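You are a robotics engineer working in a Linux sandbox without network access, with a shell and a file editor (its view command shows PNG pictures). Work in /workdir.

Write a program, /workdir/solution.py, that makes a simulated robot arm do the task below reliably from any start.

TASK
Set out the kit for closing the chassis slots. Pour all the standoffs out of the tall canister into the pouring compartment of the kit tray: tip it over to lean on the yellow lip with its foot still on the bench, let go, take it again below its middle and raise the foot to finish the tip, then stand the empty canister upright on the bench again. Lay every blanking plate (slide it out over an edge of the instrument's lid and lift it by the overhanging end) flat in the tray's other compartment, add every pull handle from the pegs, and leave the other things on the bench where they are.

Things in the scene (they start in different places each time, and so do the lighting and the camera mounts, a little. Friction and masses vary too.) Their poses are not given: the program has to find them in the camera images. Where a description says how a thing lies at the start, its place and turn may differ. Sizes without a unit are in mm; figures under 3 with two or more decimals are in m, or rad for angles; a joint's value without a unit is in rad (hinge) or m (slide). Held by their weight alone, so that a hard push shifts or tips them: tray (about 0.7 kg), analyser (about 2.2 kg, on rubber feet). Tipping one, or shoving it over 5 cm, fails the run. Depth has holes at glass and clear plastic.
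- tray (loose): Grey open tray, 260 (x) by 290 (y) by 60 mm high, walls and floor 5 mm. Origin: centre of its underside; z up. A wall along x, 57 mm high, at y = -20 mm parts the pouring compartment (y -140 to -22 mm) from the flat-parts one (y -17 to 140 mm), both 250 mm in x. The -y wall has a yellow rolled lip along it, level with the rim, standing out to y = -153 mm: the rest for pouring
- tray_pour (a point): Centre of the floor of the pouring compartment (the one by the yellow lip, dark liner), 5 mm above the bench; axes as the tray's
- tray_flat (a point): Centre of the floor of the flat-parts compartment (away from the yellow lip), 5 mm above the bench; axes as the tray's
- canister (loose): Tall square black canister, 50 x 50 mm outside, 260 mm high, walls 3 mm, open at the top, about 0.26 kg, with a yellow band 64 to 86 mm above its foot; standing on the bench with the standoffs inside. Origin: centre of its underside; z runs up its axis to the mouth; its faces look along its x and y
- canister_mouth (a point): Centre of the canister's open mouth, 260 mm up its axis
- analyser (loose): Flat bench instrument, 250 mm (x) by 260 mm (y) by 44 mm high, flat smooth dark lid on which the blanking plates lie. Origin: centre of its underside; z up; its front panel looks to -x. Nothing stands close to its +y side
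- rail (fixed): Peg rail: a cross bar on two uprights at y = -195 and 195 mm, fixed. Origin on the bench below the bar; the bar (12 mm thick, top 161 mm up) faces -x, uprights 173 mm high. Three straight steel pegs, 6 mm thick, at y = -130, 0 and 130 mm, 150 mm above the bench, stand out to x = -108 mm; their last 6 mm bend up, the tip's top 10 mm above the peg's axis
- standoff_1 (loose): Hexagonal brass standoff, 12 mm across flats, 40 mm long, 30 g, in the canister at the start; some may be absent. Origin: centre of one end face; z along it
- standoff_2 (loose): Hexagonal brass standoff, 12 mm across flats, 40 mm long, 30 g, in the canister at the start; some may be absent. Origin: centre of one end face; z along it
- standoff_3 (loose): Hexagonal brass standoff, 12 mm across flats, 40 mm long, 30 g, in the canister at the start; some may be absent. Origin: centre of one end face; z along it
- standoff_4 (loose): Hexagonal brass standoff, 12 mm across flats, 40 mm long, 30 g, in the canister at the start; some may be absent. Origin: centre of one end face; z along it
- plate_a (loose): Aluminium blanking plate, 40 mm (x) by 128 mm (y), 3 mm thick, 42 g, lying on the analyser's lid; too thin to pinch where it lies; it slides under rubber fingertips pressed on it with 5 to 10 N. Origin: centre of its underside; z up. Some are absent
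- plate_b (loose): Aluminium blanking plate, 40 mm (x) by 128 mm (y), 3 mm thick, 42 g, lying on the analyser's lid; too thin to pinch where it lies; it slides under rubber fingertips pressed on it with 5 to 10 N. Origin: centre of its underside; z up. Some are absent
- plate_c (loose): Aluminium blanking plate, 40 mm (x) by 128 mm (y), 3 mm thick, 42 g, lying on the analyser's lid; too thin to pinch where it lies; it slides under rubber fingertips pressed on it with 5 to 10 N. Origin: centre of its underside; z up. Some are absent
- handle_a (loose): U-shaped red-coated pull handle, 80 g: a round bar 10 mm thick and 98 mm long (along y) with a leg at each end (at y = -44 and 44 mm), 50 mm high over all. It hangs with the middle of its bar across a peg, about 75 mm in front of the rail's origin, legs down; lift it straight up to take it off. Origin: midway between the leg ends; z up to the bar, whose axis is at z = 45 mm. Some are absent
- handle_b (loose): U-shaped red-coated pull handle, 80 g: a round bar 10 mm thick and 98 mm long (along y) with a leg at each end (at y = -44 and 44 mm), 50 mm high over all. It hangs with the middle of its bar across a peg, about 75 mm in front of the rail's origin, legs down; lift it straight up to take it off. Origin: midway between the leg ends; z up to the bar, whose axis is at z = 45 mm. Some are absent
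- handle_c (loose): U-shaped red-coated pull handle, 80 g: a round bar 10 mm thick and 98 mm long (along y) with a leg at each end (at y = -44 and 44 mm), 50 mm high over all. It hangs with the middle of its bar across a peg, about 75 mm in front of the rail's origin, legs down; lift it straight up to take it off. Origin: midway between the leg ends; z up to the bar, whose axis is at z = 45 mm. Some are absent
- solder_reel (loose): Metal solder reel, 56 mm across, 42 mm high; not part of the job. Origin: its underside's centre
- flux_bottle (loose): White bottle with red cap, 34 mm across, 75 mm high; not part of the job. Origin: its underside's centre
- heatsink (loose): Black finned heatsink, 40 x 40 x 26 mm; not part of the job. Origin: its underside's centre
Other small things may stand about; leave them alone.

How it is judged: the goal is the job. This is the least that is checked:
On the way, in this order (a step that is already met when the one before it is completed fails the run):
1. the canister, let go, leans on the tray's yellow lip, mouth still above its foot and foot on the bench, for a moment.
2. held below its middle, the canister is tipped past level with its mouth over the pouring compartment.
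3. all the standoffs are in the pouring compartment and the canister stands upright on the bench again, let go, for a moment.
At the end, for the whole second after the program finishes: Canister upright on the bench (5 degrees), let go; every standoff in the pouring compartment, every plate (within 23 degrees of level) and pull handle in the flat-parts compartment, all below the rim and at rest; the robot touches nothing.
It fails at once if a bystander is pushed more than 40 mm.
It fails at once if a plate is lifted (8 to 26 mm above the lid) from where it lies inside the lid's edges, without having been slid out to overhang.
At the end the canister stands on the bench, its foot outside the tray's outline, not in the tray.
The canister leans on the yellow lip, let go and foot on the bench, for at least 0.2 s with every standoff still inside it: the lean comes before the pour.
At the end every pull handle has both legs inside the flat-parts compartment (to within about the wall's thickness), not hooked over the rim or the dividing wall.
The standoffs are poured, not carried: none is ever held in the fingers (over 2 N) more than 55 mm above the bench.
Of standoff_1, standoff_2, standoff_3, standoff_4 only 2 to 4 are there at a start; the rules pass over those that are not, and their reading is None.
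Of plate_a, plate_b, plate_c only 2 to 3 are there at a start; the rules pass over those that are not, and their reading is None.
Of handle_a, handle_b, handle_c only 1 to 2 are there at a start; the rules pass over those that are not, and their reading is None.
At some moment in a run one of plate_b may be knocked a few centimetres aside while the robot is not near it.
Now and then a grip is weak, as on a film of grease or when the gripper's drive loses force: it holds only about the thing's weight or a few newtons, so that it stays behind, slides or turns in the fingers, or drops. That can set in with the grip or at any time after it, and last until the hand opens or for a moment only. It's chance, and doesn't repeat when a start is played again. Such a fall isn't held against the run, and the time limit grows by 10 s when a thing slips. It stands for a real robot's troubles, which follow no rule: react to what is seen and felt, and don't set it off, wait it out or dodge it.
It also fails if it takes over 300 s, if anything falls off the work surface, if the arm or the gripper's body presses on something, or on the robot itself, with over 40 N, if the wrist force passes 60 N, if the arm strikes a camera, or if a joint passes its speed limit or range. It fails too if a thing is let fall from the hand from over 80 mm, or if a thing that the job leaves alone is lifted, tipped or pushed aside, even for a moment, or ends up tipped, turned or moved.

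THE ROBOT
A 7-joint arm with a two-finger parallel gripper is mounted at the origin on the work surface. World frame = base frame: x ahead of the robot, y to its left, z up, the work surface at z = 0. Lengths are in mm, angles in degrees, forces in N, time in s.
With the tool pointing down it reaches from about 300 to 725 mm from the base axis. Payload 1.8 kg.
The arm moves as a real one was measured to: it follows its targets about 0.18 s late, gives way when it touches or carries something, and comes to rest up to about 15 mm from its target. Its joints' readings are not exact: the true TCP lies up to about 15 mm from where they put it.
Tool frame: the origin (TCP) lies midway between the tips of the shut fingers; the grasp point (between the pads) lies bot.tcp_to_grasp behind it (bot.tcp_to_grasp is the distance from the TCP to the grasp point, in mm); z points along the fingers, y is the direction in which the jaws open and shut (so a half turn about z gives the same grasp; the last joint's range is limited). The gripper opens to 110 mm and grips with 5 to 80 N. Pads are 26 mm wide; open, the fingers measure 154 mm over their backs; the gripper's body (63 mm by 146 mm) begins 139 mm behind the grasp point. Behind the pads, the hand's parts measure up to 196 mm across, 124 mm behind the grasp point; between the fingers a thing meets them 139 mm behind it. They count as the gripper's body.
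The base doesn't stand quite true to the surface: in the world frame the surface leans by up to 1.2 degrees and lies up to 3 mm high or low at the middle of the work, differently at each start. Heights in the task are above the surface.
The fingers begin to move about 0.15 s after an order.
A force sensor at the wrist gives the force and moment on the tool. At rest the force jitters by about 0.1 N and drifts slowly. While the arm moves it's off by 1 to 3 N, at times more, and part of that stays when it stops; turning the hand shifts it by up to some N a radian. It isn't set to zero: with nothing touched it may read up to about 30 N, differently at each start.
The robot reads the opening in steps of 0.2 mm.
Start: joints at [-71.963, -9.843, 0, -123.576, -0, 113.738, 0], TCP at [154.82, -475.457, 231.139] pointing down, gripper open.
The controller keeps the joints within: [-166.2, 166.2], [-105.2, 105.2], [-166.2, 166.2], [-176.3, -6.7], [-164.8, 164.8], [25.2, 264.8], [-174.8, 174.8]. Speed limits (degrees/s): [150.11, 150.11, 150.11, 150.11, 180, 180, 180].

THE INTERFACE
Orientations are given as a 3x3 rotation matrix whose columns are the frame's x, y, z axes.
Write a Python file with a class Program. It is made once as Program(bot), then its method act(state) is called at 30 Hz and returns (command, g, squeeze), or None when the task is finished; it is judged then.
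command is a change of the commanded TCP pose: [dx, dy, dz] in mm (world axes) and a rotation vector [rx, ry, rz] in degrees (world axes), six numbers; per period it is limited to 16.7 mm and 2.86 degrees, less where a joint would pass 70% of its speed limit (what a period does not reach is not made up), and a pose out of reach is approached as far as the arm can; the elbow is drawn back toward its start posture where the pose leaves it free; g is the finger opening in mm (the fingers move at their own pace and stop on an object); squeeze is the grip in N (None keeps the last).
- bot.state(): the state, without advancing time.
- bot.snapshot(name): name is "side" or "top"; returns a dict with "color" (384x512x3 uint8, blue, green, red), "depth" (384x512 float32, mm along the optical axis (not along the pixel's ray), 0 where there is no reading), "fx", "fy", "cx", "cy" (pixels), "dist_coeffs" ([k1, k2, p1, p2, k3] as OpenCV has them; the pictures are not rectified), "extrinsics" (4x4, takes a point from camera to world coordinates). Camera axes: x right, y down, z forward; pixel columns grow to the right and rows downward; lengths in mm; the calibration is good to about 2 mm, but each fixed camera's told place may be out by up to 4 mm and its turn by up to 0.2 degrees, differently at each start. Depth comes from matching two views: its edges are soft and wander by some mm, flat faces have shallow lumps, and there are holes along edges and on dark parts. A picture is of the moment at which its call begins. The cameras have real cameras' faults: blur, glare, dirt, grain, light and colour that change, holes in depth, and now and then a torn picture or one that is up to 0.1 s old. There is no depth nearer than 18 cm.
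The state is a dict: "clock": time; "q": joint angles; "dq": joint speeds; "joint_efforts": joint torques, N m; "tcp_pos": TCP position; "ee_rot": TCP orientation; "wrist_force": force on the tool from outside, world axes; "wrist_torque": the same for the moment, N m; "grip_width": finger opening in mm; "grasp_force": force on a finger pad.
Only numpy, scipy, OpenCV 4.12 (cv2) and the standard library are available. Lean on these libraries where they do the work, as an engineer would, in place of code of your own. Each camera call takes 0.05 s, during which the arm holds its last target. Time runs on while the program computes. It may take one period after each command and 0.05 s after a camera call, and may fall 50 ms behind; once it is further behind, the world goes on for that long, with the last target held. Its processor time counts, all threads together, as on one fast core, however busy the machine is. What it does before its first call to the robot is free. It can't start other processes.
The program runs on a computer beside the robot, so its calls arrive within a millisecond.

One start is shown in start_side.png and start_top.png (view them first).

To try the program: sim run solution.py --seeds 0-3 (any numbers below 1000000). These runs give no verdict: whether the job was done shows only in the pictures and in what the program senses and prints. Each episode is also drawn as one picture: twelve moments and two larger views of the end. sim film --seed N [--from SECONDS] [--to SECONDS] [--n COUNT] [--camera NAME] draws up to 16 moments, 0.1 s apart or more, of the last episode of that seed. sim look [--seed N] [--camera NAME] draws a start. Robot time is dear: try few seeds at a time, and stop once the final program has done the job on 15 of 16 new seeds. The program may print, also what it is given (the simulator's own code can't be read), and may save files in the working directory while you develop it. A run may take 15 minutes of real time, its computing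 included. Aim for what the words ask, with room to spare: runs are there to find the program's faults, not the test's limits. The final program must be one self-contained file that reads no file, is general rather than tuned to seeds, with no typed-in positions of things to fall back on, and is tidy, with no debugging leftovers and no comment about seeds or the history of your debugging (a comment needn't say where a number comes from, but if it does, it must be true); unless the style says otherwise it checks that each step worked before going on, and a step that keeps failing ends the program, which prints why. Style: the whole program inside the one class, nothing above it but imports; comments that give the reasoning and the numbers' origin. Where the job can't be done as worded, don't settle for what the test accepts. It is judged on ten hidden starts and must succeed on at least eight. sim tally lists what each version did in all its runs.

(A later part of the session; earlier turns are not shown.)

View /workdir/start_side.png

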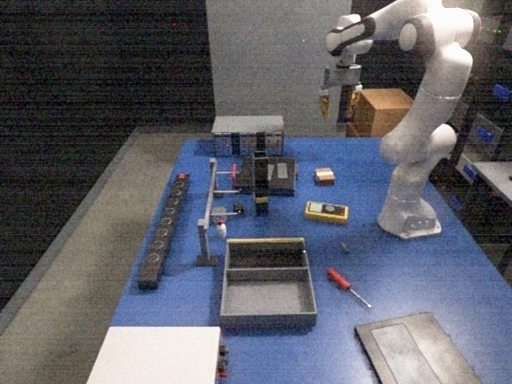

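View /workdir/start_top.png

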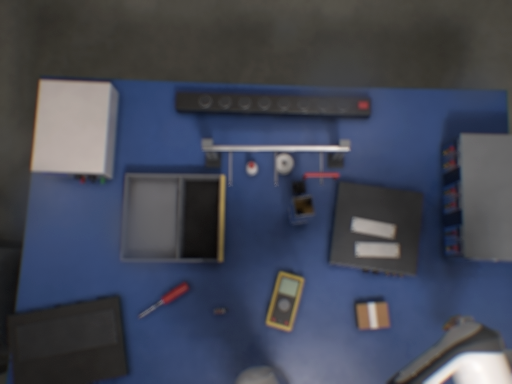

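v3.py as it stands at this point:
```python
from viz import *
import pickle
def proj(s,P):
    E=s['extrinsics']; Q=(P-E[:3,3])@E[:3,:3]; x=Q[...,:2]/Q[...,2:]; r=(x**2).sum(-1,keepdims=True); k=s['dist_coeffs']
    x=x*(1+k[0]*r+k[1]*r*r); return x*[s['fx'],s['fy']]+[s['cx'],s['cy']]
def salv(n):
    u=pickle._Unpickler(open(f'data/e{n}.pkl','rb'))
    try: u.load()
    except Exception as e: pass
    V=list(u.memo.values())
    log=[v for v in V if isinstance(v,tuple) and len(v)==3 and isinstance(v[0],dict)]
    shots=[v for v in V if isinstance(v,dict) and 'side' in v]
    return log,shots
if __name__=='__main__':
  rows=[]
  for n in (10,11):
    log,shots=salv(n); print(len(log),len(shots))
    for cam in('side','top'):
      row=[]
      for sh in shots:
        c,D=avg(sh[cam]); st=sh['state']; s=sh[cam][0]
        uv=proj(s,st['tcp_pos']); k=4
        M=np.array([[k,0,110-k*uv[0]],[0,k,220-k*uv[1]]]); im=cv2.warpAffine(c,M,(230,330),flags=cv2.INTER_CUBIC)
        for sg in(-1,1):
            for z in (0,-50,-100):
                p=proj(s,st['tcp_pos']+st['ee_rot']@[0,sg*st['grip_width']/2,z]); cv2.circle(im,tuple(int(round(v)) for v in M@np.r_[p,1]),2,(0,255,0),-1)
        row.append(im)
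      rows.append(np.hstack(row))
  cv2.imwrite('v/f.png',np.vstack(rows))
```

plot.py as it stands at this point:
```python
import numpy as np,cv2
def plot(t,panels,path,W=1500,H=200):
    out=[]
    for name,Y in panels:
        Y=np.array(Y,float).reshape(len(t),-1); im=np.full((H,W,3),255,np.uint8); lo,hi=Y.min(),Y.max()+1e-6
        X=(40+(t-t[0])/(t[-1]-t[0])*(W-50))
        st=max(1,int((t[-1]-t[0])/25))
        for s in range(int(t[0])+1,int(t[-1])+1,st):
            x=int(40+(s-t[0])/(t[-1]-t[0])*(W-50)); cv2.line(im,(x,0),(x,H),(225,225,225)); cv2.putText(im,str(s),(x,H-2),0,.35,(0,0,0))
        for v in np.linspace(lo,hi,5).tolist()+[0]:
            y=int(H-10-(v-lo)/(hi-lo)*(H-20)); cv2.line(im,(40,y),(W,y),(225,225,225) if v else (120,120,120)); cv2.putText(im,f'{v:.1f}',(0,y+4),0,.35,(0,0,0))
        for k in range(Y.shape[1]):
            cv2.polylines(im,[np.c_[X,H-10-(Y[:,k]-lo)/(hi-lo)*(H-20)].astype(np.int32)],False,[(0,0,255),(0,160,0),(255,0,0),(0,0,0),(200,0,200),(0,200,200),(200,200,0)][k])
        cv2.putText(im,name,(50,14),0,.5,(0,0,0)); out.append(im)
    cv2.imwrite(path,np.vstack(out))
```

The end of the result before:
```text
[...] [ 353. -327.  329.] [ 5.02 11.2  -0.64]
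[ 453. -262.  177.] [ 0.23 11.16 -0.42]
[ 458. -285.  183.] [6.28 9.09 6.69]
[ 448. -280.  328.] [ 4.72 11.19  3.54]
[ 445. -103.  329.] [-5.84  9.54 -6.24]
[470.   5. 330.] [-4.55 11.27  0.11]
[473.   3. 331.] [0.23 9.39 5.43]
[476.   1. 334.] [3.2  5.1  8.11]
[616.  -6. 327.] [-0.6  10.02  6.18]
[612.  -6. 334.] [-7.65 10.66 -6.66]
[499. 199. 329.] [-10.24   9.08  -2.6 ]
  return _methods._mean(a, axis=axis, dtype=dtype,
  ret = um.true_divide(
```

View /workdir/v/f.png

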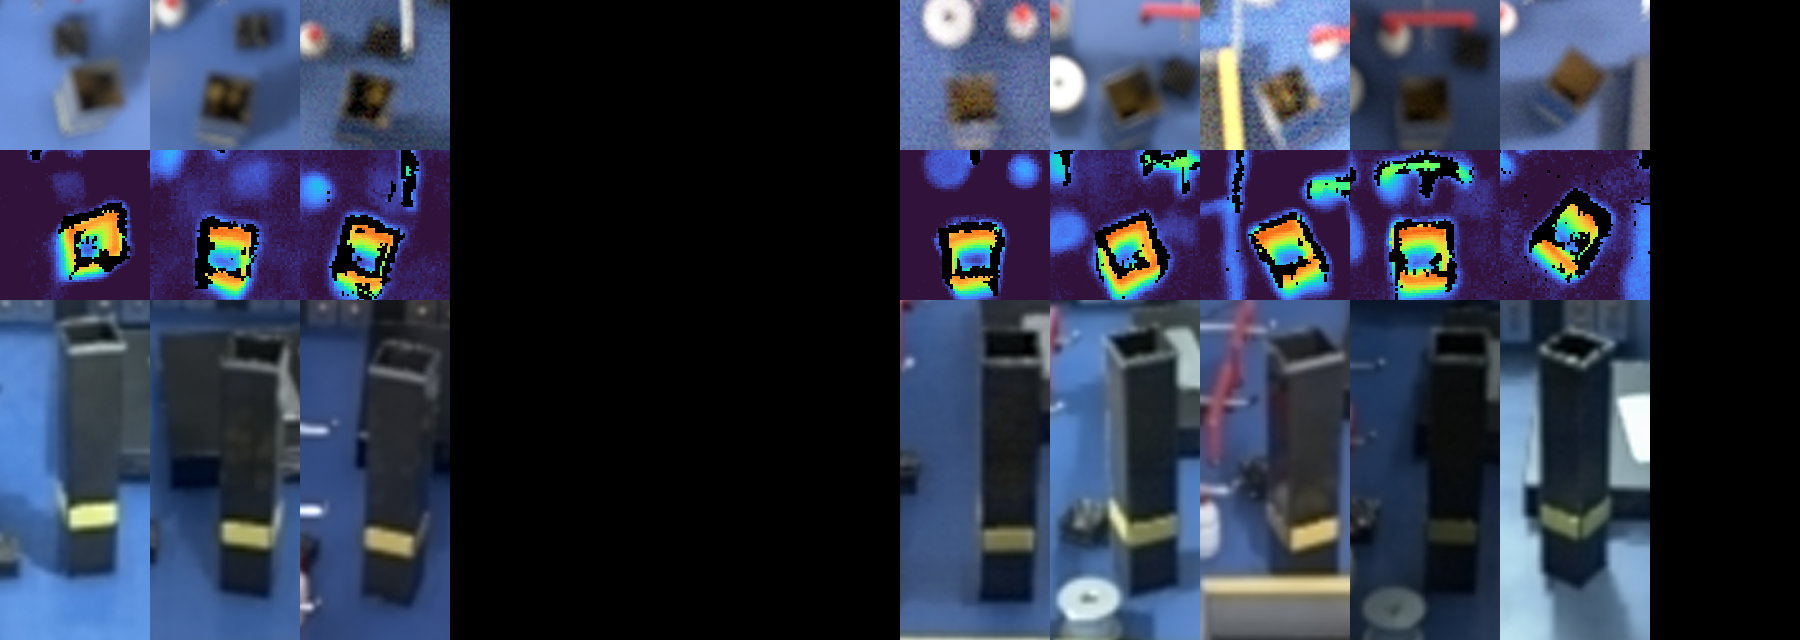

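```bash
cd /workdir; mkdir -p src; cat > src/b_vision.py <<'E'
    # ------------------------------------------------------------------ pictures
    # Everything is planned in the bench frame: the world frame, turned and raised by the little
    # that makes the bench the plane z = 0.

    def capture(self, name, frames=3):
        """One view. The median of three frames drops a torn one and most of the grain."""
        shots = [self.bot.snapshot(name) for _ in range(frames)]
        s = shots[0]
        depths = np.array([x["depth"] for x in shots])
        count = (depths > 0).sum(0)
        depth = np.where(2 * count > frames, depths.sum(0) / np.maximum(count, 1), np.nan)
        matrix = np.array([[s["fx"], 0, s["cx"]], [0, s["fy"], s["cy"]], [0, 0, 1]])
        if name not in self.rays:
            pixels = np.indices(depth.shape, float)[::-1].reshape(2, -1).T.copy()
            flat = cv2.undistortPoints(pixels[:, None], matrix, s["dist_coeffs"])
            self.rays[name] = cv2.convertPointsToHomogeneous(flat).reshape(*depth.shape, 3)
        colour = np.sort([x["color"] for x in shots], axis=0)[frames // 2]
        return SimpleNamespace(name=name, matrix=matrix, dist=s["dist_coeffs"], told=s["extrinsics"],
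                               colour=colour.astype(np.float32), depth=depth)

    def camera(self, view):
        """Rotation and place of a camera in the bench frame, corrected by the hand-eye fit."""
        place = view.told[:3, 3] + self.camera_shift[view.name]
        return self.level @ view.told[:3, :3], self.level @ place - self.UP * self.bench_z

    def cloud(self, view):
        """The point that each pixel sees, NaN in the holes."""
        rot, place = self.camera(view)
        return (self.rays[view.name] * view.depth[..., None]) @ rot.T + place

    def project(self, view, points):
        rot, place = self.camera(view)
        local = (np.reshape(points, (-1, 3)) - place) @ rot
        return cv2.projectPoints(local, np.zeros(3), np.zeros(3), view.matrix, view.dist)[0][:, 0]

    def plan_view(self, view, image, z, centre, half):
        """The image laid out on the level plane at height z, in a square about centre, with
        columns along x and rows along y. Whatever is at that height appears true to size, so its
        place comes from the sharp colour picture and not from the lumpy depth."""
        rot, place = self.camera(view)
        corner = np.array([centre[0] - half, centre[1] - half, z])
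        to_ray = rot.T @ np.column_stack([[self.CELL, 0, 0], [0, self.CELL, 0], corner - place])
        size = (int(2 * half / self.CELL) + 1,) * 2
        maps = cv2.initUndistortRectifyMap(view.matrix, view.dist, np.linalg.inv(to_ray), np.eye(3),
                                           size, cv2.CV_32FC1)
        return cv2.remap(image.astype(np.float32), *maps, cv2.INTER_LINEAR), corner

    @staticmethod
    def tint(view, name):
        """How strongly each pixel has a colour, 0 to 1. Ratios, so that the light's level drops
        out; the 40 in the divisor keeps the grain of dark pixels from counting."""
        b, g, r = cv2.split(view.colour)
        excess = {"yellow": np.minimum(r, g) - b,
                  "orange": np.minimum(r - b, 3.5 * (r - g)),
                  "red": r - np.maximum(g, b) - np.abs(g - b) / 2}[name]
        return np.clip(5 * excess / (b + g + r + 40), 0, 1)

    def match(self, plan, parts, yaws, rim, allowed=None):
        """Best place for a shape in a plan view. The shape is a union of rectangles (x, y, length
        in x, length in y); its score is the mean inside less the mean in a rim round it."""
        image, corner = plan
        reach = int((max(np.hypot(abs(x) + a / 2, abs(y) + b / 2) for x, y, a, b in parts) + rim)
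                    / self.CELL) + 2
        gy, gx = np.mgrid[-reach:reach + 1, -reach:reach + 1] * self.CELL

        def best_at(yaw):
            c, s = np.cos(np.radians(yaw)), np.sin(np.radians(yaw))
            u, v = c * gx + s * gy, c * gy - s * gx
            outside = np.min([np.maximum(abs(u - x) - a / 2, abs(v - y) - b / 2)
                              for x, y, a, b in parts], axis=0)
            inner = np.clip(0.5 - outside / self.CELL, 0, 1)
            ring = np.clip(0.5 - (outside - rim) / self.CELL, 0, 1) - inner
            scores = cv2.filter2D(image, -1, (inner / inner.sum() - ring / ring.sum()).astype(np.float32))
            _, score, _, cell = cv2.minMaxLoc(scores, None if allowed is None else allowed.astype(np.uint8))
            return score, yaw, cell

        coarse = max(map(best_at, yaws))[1]
        score, yaw, cell = max(map(best_at, coarse + np.linspace(-0.6, 0.6, 7) * (yaws[1] - yaws[0])))
        return SimpleNamespace(pos=corner + self.CELL * np.array([*cell, 0]), yaw=yaw,
                               rot=self.turn(yaw), score=score)

    def cells(self, plan):
        """The bench-frame point of every cell of a plan view."""
        image, corner = plan
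        rows, columns = np.indices(image.shape[:2])
        return corner + self.CELL * np.dstack([columns, rows, 0 * rows])

    @staticmethod
    def local(thing, points):
        return (points - thing.pos) @ thing.rot

    @staticmethod
    def on(thing, x, y, z):
        """The point at (x, y) in a thing's own axes, z above the bench."""
        return np.append((thing.pos + thing.rot @ [x, y, 0])[:2], z)

    def within(self, thing, points, half_x, half_y):
        return (np.abs(self.local(thing, points)[..., :2]) < [half_x, half_y]).all(-1)

    # ------------------------------------------------------------------ finding things

    def level_bench(self, top):
        """Fit the bench's plane to the depth, closing in on it so that things on it drop out."""
        self.level, self.bench_z = np.eye(3), 0.0
        points = self.cloud(top)[::3, ::3].reshape(-1, 3)
        points = points[(np.abs(points - self.WORK)[:, :2] < [330, 520]).all(1)]
        terms = np.column_stack([points[:, :2], np.ones(len(points))])
        plane = np.zeros(3)
        for band in (25, 15, 10, 7, 7):
            near = np.abs(points[:, 2] - terms @ plane) < band
            plane = np.linalg.lstsq(terms[near], points[near, 2], rcond=None)[0]
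        self.level = Rotation.from_rotvec([-plane[1], plane[0], 0]).as_matrix()
        self.bench_z = plane[2]

    def find_tray(self, top, centre, half):
        """The tray from its lip, the only long thin yellow thing. A peg or a handle may hide the
        lip's far end, so the place along the lip is taken from the walls in the depth."""
        lip = self.match(self.plan_view(top, self.tint(top, "yellow"), 60, centre, half),
                         [(0, 0, 260, 18)], np.arange(-40, 41, 4), 16)
        if lip.score < 0.15:
            raise RuntimeError("the tray's yellow lip is not to be seen")
        tray = SimpleNamespace(pos=self.on(lip, 0, 144, 0), yaw=lip.yaw, rot=lip.rot)
        raised = np.clip(np.nan_to_num(self.cloud(top)[..., 2]), 0, 60)
        walls = self.match(self.plan_view(top, raised, 50, tray.pos, 220),
                           [(-127.5, 0, 8, 290), (127.5, 0, 8, 290), (0, 142.5, 260, 8), (0, -20, 260, 8)],
                           lip.yaw + np.array([-0.5, 0.5]), 16)
        tray.pos = self.on(tray, self.local(tray, walls.pos)[0], 0, 0)
        return tray

    def find_lid(self, top, centre, half):
        """The analyser: the one plateau 44 mm high and 250 by 260 mm."""
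        height = np.nan_to_num(self.cloud(top)[..., 2])
        plateau = np.clip((height - 12) / 24, 0, 1) * (height < 70)
        lid = self.match(self.plan_view(top, plateau, self.LID_TOP, centre, half),
                         [(0, 0, 250, 260)], np.arange(-36, 37, 6), 14)
        if lid.score < 0.5:
            raise RuntimeError("the analyser is not to be seen")
        return lid

    def find_rail(self, top):
        """The rail: a thin bar higher than all round it. Holes in the depth line its edges."""
        high = np.nan_to_num(np.clip((self.cloud(top)[..., 2] - 70) / 70, 0, 1), nan=0.5)
        rail = self.match(self.plan_view(top, high, 158, self.WORK, 420),
                          [(0, 0, 14, 390), (12, -195, 30, 30), (12, 195, 30, 30)], np.arange(-30, 31, 3), 20)
        if rail.score < 0.3:
            raise RuntimeError("the peg rail is not to be seen")
        return rail

    def find_hanging_handles(self, top):
        """A red bar across each peg that has a handle on it."""
        handles = []
        red = self.tint(top, "red")
        for peg in (130, 0, -130):
            middle = self.on(self.rail, -70, peg, self.BAR_HEIGHT)
            plan = self.plan_view(top, red, self.BAR_HEIGHT, middle, 110)
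            on_peg = (np.abs((self.cells(plan) - middle) @ self.rail.rot)[..., :2] < [42, 22]).all(-1)
            bar = self.match(plan, [(0, 0, 10, 98)], self.rail.yaw + np.arange(-24, 25, 4), 10, on_peg)
            if bar.score > 0.2:
                handles.append(bar)
        return handles

    def find_plates(self, top):
        """The bright rectangles on the lid, best first, each blanked out once it is found. The
        red channel is used because the blue bench under an overhanging end is dark in it too."""
        image, corner = self.plan_view(top, top.colour[..., 2], self.LID_TOP + 3, self.lid.pos, 230)
        cells = self.cells((image, corner))
        on_lid = self.within(self.lid, cells, 122, 127)
        dark, bright = np.percentile(image[on_lid], [30, 97])
        # With no plate left the spread is only grain; the floor keeps that from being stretched.
        image = np.clip((image - dark) / max(bright - dark, 0.6 * dark, 25), 0, 1).astype(np.float32)
        plates = []
        for _ in range(3):
            plate = self.match((image, corner), [(0, 0, 40, 128)], self.lid.yaw + np.arange(-90, 90, 6), 7, on_lid)
            if plate.score < 0.35:
                break
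            plates.append(plate)
            image[self.within(plate, cells, 22, 66)] = 0
        return plates

    def find_upright_canister(self, side):
        """The standing canister, or None. The top camera's depth misses its thin walls, so the
        side camera is used: a square is fitted to the faces' depth, and its turn and sideways place
        are then sharpened on the outline of the yellow band."""
        points = self.cloud(side).reshape(-1, 3)
        points = points[(np.abs(points - self.WORK)[:, :2] < [270, 330]).all(1)]
        # Only the canister stands between the rail's top (173 mm) and the raised hand.
        tall = points[(points[:, 2] > 190) & (points[:, 2] < 250), :2]
        if len(tall) < 40:
            return None
        tree = cKDTree(tall)
        guess = tall[np.argmax(tree.query_ball_point(tall, 35, return_length=True))]
        faces = points[(np.linalg.norm(points[:, :2] - guess, axis=1) < 50)
                       & (points[:, 2] > 90) & (points[:, 2] < 245), :2]
        sight = np.append(guess - self.camera(side)[1][:2], 0)
        sight /= np.linalg.norm(sight)
        yellow = self.tint(side, "yellow")
        u, v = self.project(side, np.append(guess, 75))[0].astype(int)
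        patch = yellow[v - 22:v + 22, u - 22:u + 22]
        if len(faces) < 150 or patch.shape != (44, 44):
            return None
        patch = cv2.resize(patch, None, fx=4, fy=4, interpolation=cv2.INTER_CUBIC)
        square = 25.0 * np.array([[1, 1, 0], [-1, 1, 0], [-1, -1, 0], [1, -1, 0]])

        def fit_at(yaw):
            rot = self.turn(yaw)
            fit = least_squares(lambda c: np.abs((faces - c) @ rot[:2, :2]).max(1) - 25,
                                np.median(faces, axis=0) + 22 * sight[:2], loss="soft_l1", f_scale=2)
            corners = np.append(fit.x, 0) + square @ rot.T
            band = np.zeros(patch.shape, np.uint8)
            for a, b in zip(corners, np.roll(corners, 1, axis=0)):
                if ((a + b) / 2 - corners.mean(0)) @ sight < 0:
                    quad = self.project(side, [p + z * self.UP for p, z in ((a, 64), (b, 64), (b, 86), (a, 86))])
                    quad = (quad - [u - 22, v - 22] + 0.5) * 4 - 0.5
                    cv2.fillConvexPoly(band, np.round(quad * 8).astype(np.int32), 255, cv2.LINE_AA, 3)
            band = cv2.GaussianBlur(band.astype(np.float32), (0, 0), 3)[20:-20, 20:-20]
            likeness = cv2.matchTemplate(patch, band, cv2.TM_CCOEFF_NORMED).max()
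            return likeness, fit.cost / len(faces), yaw, fit.x

        fits = [fit_at(yaw) for yaw in np.arange(-45, 45, 3.0)]
        self.dbg = fits
        likeness, _, yaw, xy = max(fits, key=lambda f: f[0] - 0.02 * f[1])
        return SimpleNamespace(pos=np.append(xy, 0), yaw=yaw, rot=self.turn(yaw), score=likeness)
E
cat > tv.py <<'E'
import numpy as np,cv2,pickle,time,itertools
src='''import numpy as np,cv2
from types import SimpleNamespace
from scipy.spatial import cKDTree
from scipy.optimize import least_squares
from scipy.spatial.transform import Rotation
class P:
    UP=np.array([0,0,1.]);CELL=2.;WORK=np.array([500.,0,0]);LID_TOP=44;BAR_HEIGHT=158
    @staticmethod
    def turn(y): return Rotation.from_euler('z',y,degrees=True).as_matrix()
'''+open('src/b_vision.py').read()
exec(src)
class Bot:
    def __init__(s,sc): s.c={k:itertools.cycle(v) for k,v in sc.items()}
    def snapshot(s,n): return next(s.c[n])
ims=[]
for i,sc in enumerate(pickle.load(open('scenes.pk','rb'))):
    p=P(); p.bot=Bot(sc); p.rays={}; p.camera_shift={'top':np.zeros(3),'side':np.zeros(3)}
    t=time.process_time(); top=p.capture('top'); side=p.capture('side'); p.level_bench(top)
    T=[time.process_time()-t]
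    def tm(f,*a):
        t=time.process_time(); r=f(*a); T.append(time.process_time()-t); return r
    p.tray=tm(p.find_tray,top,p.WORK,400); p.lid=tm(p.find_lid,top,p.WORK,550); p.rail=tm(p.find_rail,top); H=tm(p.find_hanging_handles,top); PL=tm(p.find_plates,top); C=tm(p.find_upright_canister,side)
    f=lambda o:f'({o.pos[0]:.0f},{o.pos[1]:.0f},{o.yaw:.0f}|{getattr(o,"score",0):.2f})'
    print(i,f'z{(p.level@p.WORK)[2]-p.bench_z:.1f}','tray',f(p.tray),'lid',f(p.lid),'rail',f(p.rail),'H',*map(f,H),'P',*map(f,PL),'C',f(C),'band',max(p.dbg,key=lambda f:f[0])[2],'depth',min(p.dbg,key=lambda f:f[1])[2])
    k=3; im=cv2.resize(top.colour,None,fx=k,fy=k,interpolation=cv2.INTER_CUBIC).clip(0,255).astype(np.uint8)
    def box(o,x,y,a,b,z):
        uv=p.project(top,[p.on(o,x+sa*a/2,y+sb*b/2,z) for sa,sb in((1,1),(1,-1),(-1,-1),(-1,1))]); cv2.polylines(im,[((uv+.5)*k*8-4).astype(np.int32)],True,(0,255,0),1,cv2.LINE_AA,3)
    box(p.tray,0,0,260,290,60); box(p.tray,0,-20,260,5,57); box(p.lid,0,0,250,260,44); box(p.rail,0,0,12,390,161); box(C,0,0,50,50,260)
    for y in(-130,0,130): box(p.rail,-54,y,108,6,150)
    for h in H: box(h,0,0,10,98,158)
    for h in PL: box(h,0,0,40,128,47)
    ims.append(im[360:930,270:1350])
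print(np.round(T,2))
cv2.imwrite('v/f.png',cv2.resize(np.vstack([np.hstack(ims[i:i+2]) for i in range(0,8,2)]),None,fx=.85,fy=.85,interpolation=cv2.INTER_AREA))
E
python3 tv.py
```

View /workdir/v/f.png

```text
0 z3.4 tray (468,351,-6|0.00) lid (388,-324,1|0.85) rail (698,-16,-5|0.59) H (622,-6,-5|0.49) P (394,-326,10|0.59) (320,-322,-5|0.55) C (500,-69,0|0.78) band 0.0 depth 18.0
1 z-6.9 tray (450,298,7|0.00) lid (462,-308,6|0.84) rail (712,-20,-2|0.57) H (642,-19,-2|0.56) (631,-147,-2|0.56) P (462,-302,12|0.58) (398,-328,12|0.57) C (490,-27,0|0.76) band 0.0 depth -9.0
2 z-3.8 tray (440,295,6|0.00) lid (416,-364,-1|0.81) rail (658,50,1|0.64) H (579,173,1|0.67) P (350,-354,-5|0.59) (484,-356,8|0.56) C (498,-33,-3|0.75) band 0.0 depth -21.0
3 z2.7 tray (438,348,0|0.00) lid (446,-318,1|0.85) rail (678,-36,-4|0.58) H (610,94,-3|0.56) (602,-34,-4|0.50) P (452,-298,-6|0.61) (508,-296,-4|0.60) C (504,28,3|0.71) band 0.0 depth 12.0
4 z-0.3 tray (527,299,-7|0.00) lid (482,-304,-4|0.84) rail (716,-18,4|0.61) H (648,-25,3|0.63) P (420,-290,-1|0.53) (484,-282,-2|0.50) C (515,-66,0|0.78) band 3.0 depth -18.0
5 z2.6 tray (440,305,5|0.00) lid (438,-342,-7|0.83) rail (682,38,7|0.61) H (592,159,7|0.24) P (502,-362,-10|0.58) (436,-320,-12|0.57) (366,-352,-1|0.54) C (491,13,-3|0.77) band 0.0 depth -12.0
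6 z6.3 tray (490,350,2|0.00) lid (412,-296,7|0.84) rail (710,-76,-5|0.57) H (632,-67,-6|0.67) (628,-201,-5|0.73) P (480,-286,-2|0.57) (410,-292,-1|0.54) (340,-284,14|0.50) C (512,72,3|0.81) band 3.0 depth 18.0
7 z-2.4 tray (484,297,-6|0.00) lid (416,-350,6|0.82) rail (706,-84,-2|0.60) H (632,-83,-3|0.55) (629,-213,-2|0.67) P (350,-352,8|0.63) (414,-342,12|0.62) (488,-350,13|0.62) C (529,-16,6|0.90) band 3.0 depth 24.0
8 z2.1 tray (500,271,5|0.00) lid (408,-320,-6|0.83) rail (712,-14,-2|0.62) H (642,-12,-0|0.54) (636,-142,-0|0.63) P (476,-334,-1|0.47) (350,-304,2|0.43) (400,-334,4|0.44) C (558,61,6|0.62) band 6.0 depth 27.0
9 z-2.7 tray (508,336,-4|0.00) lid (436,-320,-6|0.83) rail (706,-10,1|0.60) H (629,123,-0|0.74) (630,-7,0|0.72) P (500,-318,-2|0.56) (370,-320,1|0.55) C (530,-3,0|0.78) band 0.0 depth 3.0
10 z-1.4 tray (463,357,-5|0.00) lid (408,-284,-4|0.78) rail (694,-44,-8|0.58) H (642,92,-9|0.65) (601,-165,-9|0.58) P (344,-268,-11|0.45) (478,-278,-6|0.41) (404,-266,-4|0.40) C (495,-79,-6|0.86) band -3.0 depth -33.0
11 z-7.5 tray (500,352,-4|0.00) lid (458,-350,-6|0.80) rail (716,14,2|0.60) H (636,140,0|0.56) P (392,-342,-4|0.61) (522,-336,-6|0.60) (460,-370,-10|0.59) C (489,11,-6|0.80) band -3.0 depth -24.0
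12 z-4.9 tray (492,279,-6|0.00) lid (408,-344,2|0.80) rail (704,46,0|0.61) H (628,176,0|0.58) (634,48,0|0.48) P (406,-360,-4|0.52) (472,-334,6|0.49) C (477,-38,0|0.79) band 0.0 depth 21.0
Traceback (most recent call last):
  File "/workdir/tv.py", line 23, in <module>
    p.tray=tm(p.find_tray,top,p.WORK,400); p.lid=tm(p.find_lid,top,p.WORK,550); p.rail=tm(p.find_rail,top); H=tm(p.find_hanging_handles,top); PL=tm(p.find_plates,top); C=tm(p.find_upright_canister,side)
           ~~^^^^^^^^^^^^^^^^^^^^^^^^^^^^
  File "/workdir/tv.py", line 22, in tm
    t=time.process_time(); r=f(*a); T.append(time.process_time()-t); return r
                             ~^^^^
  File "<string>", line 130, in find_tray
RuntimeError: the tray's yellow lip is not to be seen
```

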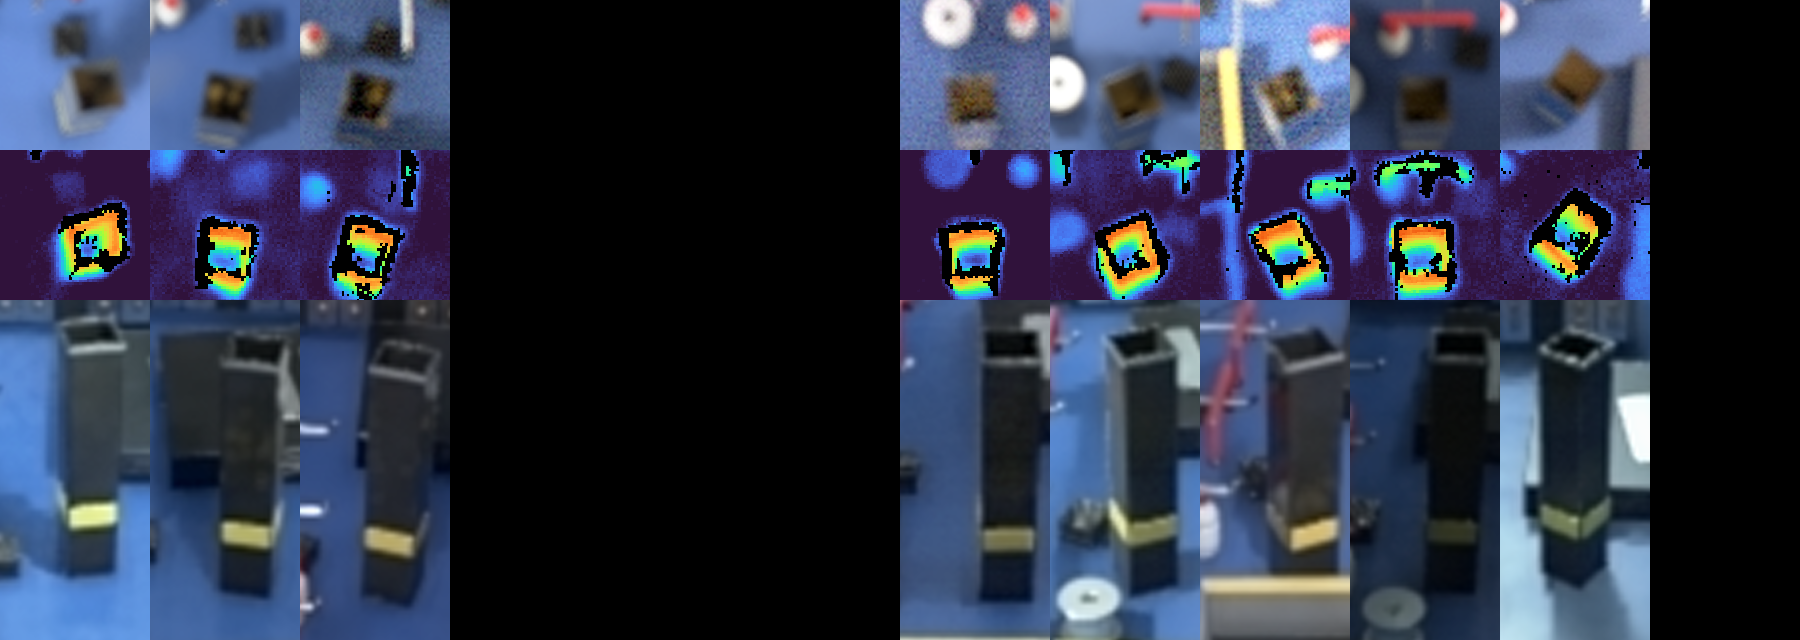

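```bash
cd /workdir; cat > tv2.py <<'E'
exec(open('tv.py').read().split('ims=[]')[0])
S=pickle.load(open('scenes.pk','rb'))
rows=[[],[],[],[]]
for i,sc in enumerate(S):
    p=P(); p.bot=Bot(sc); p.rays={}; p.camera_shift={'top':np.zeros(3),'side':np.zeros(3)}
    top=p.capture('top'); side=p.capture('side'); p.level_bench(top); C=p.find_upright_canister(side)
    if C is None: print(i,None); continue
    d=min(p.dbg,key=lambda f:f[1]); c=np.r_[d[3],0]
    p.CELL=1.
    g=np.log(side.colour.mean(2)+10); pl=p.plan_view(side,g,260,c,55); ok=np.linalg.norm(p.cells(pl)[...,:2]-c[:2],axis=2)<16
    r=p.match(pl,[(0,23.5,50,5),(0,-23.5,50,5),(23.5,0,5,50),(-23.5,0,5,50)],np.arange(-45,45,5),6,ok)
    nb=np.nan_to_num(np.clip(p.cloud(top)[...,2]/120,0,1),nan=1); pl2=p.plan_view(top,nb,230,c,55)
    r2=p.match(pl2,[(0,0,58,58)],np.arange(-45,45,5),8,ok)
    b,gg,rr=cv2.split(top.colour); nb=-(b-rr)/(b+rr+20); pl3=p.plan_view(top,nb,260,c,55)
    r3=p.match(pl3,[(0,0,50,50)],np.arange(-45,45,5),6,ok)
    print(i,d[2],c[:2].round(),'| rim',round(r.yaw),(r.pos-c)[:2].round(),round(r.score,2),'| topd',round(r2.yaw),(r2.pos-c)[:2].round(),'| topc',round(r3.yaw),(r3.pos-c)[:2].round())
    for row,im in zip(rows,(p.plan_view(side,side.colour,260,c,55)[0],p.plan_view(top,top.colour,260,c,55)[0],np.dstack([pl2[0]*255]*3))):
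        im=im.clip(0,255).astype(np.uint8).copy(); uv=np.array([p.on(r,a*25,b*25,0)[:2]-c[:2]+55 for a,b in((1,1),(1,-1),(-1,-1),(-1,1))])
        for u in uv: cv2.circle(im,tuple(u.round().astype(int).tolist()),1,(0,255,0))
        row.append(im)
a=np.vstack([np.hstack(r) for r in rows[:3]]); b=np.hstack([S[13]['top'][0]['color'],S[13]['side'][0]['color']]); b=np.pad(b,((0,0),(0,a.shape[1]-1024),(0,0)))
cv2.imwrite('v/f.png',np.vstack([a,b]))
E
python3 tv2.py
```

View /workdir/v/f.png

```text
0 18.0 [498. -70.] | rim 12 [ 0. -1.] 0.18 | topd 40 [ 6. -7.] | topc 13 [1. 8.]
1 -9.0 [491. -27.] | rim -4 [-5. 15.] 0.17 | topd -8 [3. 6.] | topc -9 [-3.  5.]
2 -21.0 [498. -34.] | rim -12 [-1. 11.] 0.2 | topd -21 [ 4. -4.] | topc -10 [-4. -1.]
3 12.0 [503.  27.] | rim -2 [5. 6.] 0.21 | topd 21 [6. 8.] | topc 15 [ 0. -2.]
4 -18.0 [517. -67.] | rim -21 [-3. -4.] 0.24 | topd -20 [ 3. -4.] | topc -23 [-4.  1.]
5 -12.0 [491.  13.] | rim -10 [ 9. -3.] 0.12 | topd -9 [ 1. -1.] | topc -13 [-4. -2.]
6 18.0 [505.  71.] | rim 14 [  1. -15.] 0.12 | topd -8 [12. -8.] | topc 4 [ 7. -5.]
7 24.0 [529. -17.] | rim 24 [1. 4.] 0.14 | topd 26 [ 3. -3.] | topc 24 [-4. -2.]
8 27.0 [559.  60.] | rim 24 [-3.  9.] 0.14 | topd 29 [10.  3.] | topc 31 [ 0. -2.]
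9 3.0 [530.  -2.] | rim 4 [-3. -4.] 0.27 | topd 1 [6. 9.] | topc -1 [-1.  3.]
10 -33.0 [495. -80.] | rim -36 [-1.  0.] 0.34 | topd -37 [5. 0.] | topc -36 [-5.  7.]
11 -24.0 [490.  11.] | rim -21 [-2. 13.] 0.16 | topd -17 [8. 6.] | topc -28 [1. 5.]
12 21.0 [477. -39.] | rim 24 [1. 4.] 0.14 | topd 26 [-4. -7.] | topc 24 [-2. -6.]
13 0.0 [528. -38.] | rim -2 [-6.  4.] 0.21 | topd -7 [-7. -2.] | topc -10 [-11.   5.]
```

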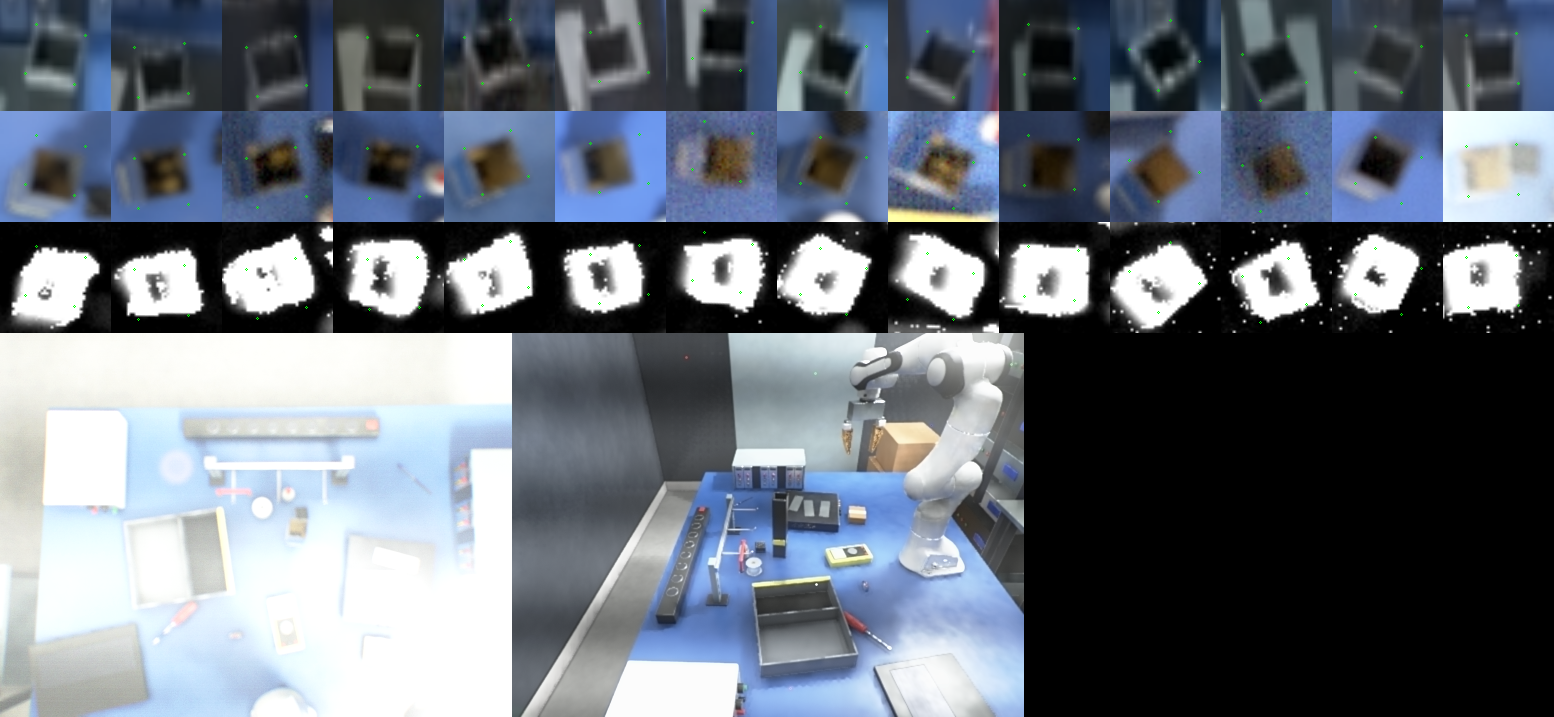

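```bash
cd /workdir; cat > v6.py <<'E'
from v3 import *
sh=pickle.load(open('data/e20.pkl','rb'))[1]
r=[np.hstack([sh[i]['top'][0]['color'] for i in I]) for I in((3,7,12),(13,15,18))]
cv2.imwrite('v/f.png',np.vstack(r))
print([int(s['top'][0]['color'].mean()) for s in sh],[round((s['top'][0]['depth']>0).mean(),2) for s in sh])
E
python3 v6.py; time (for s in 20 21 22 23 24 25 26 27 28 29 30 31; do sim look --seed $s --camera top; done >/dev/null); python3 -c "
import cv2,numpy as np
I=[cv2.imread(f'pics/look_{s}.png') for s in range(20,32)] if False else None
import glob,os
F=sorted(glob.glob('pics/look_*'),key=os.path.getmtime)[-12:];print(F)
I=[cv2.imread(f)[90:340,40:490] for f in F]
cv2.imwrite('v/g0.png',np.vstack([np.hstack(I[i:i+4]) for i in(0,4,8)]))"
```

View /workdir/v/f.png

View /workdir/v/g0.png

```text
[237, 211, 207, 216, 187, 214, 219, 219, 198, 196, 198, 226, 228, 212, 218, 223, 196, 204, 199] [np.float64(0.92), np.float64(0.89), np.float64(0.88), np.float64(0.87), np.float64(0.87), np.float64(0.88), np.float64(0.89), np.float64(0.88), np.float64(0.88), np.float64(0.87), np.float64(0.89), np.float64(0.88), np.float64(0.89), np.float64(0.88), np.float64(0.89), np.float64(0.89), np.float64(0.89), np.float64(0.88), np.float64(0.89)]
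['pics/look_4.png', 'pics/look_5.png', 'pics/look_6.png', 'pics/look_7.png', 'pics/look_8.png', 'pics/look_9.png', 'pics/look_10.png', 'pics/look_11.png', 'pics/look_12.png', 'pics/look_13.png', 'pics/look_14.png', 'pics/look_15.png']

real	1m38.445s
user	0m0.827s
sys	0m0.235s
```

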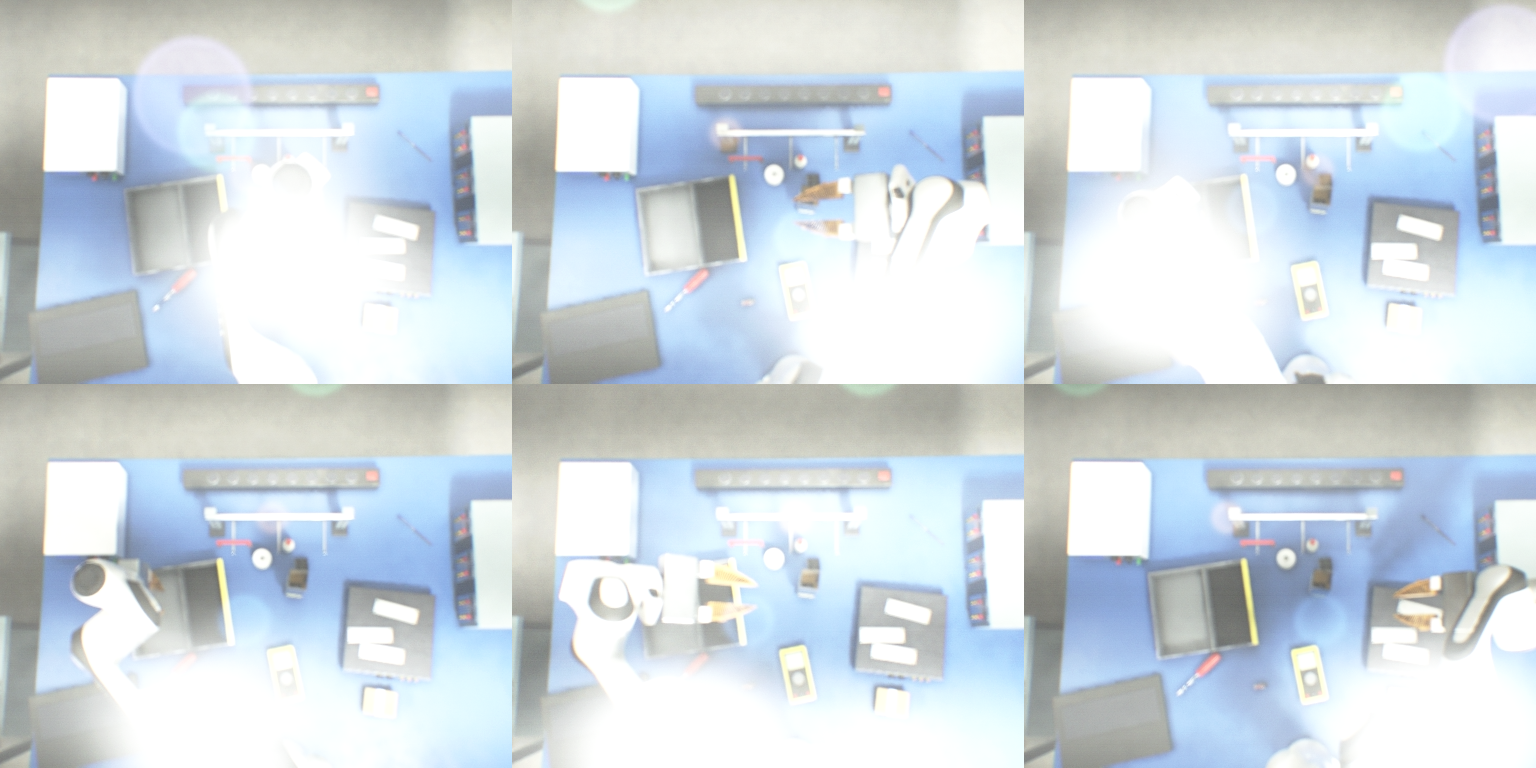

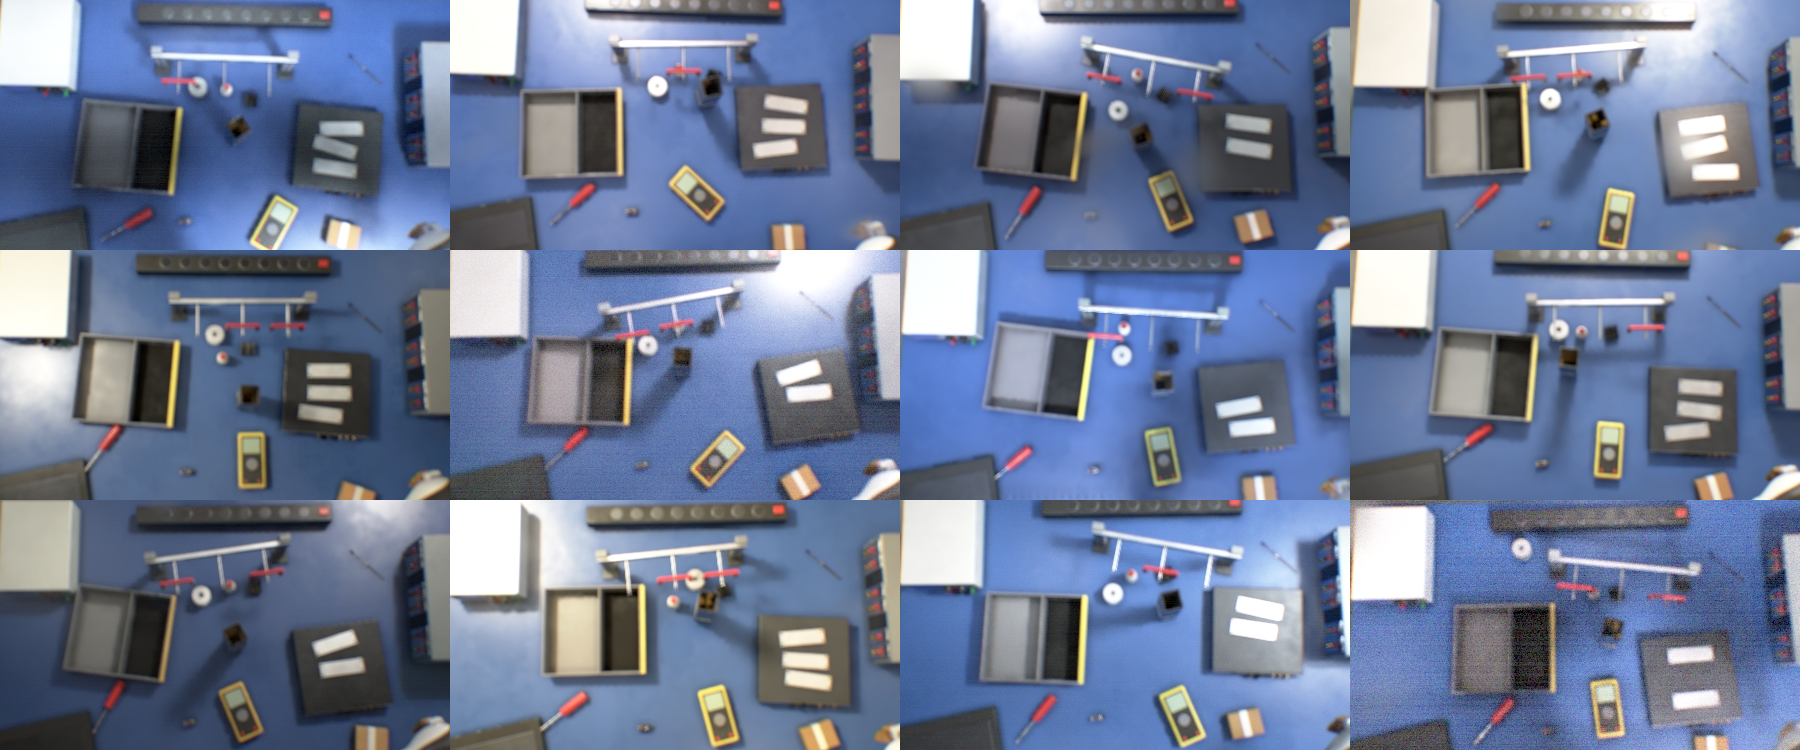

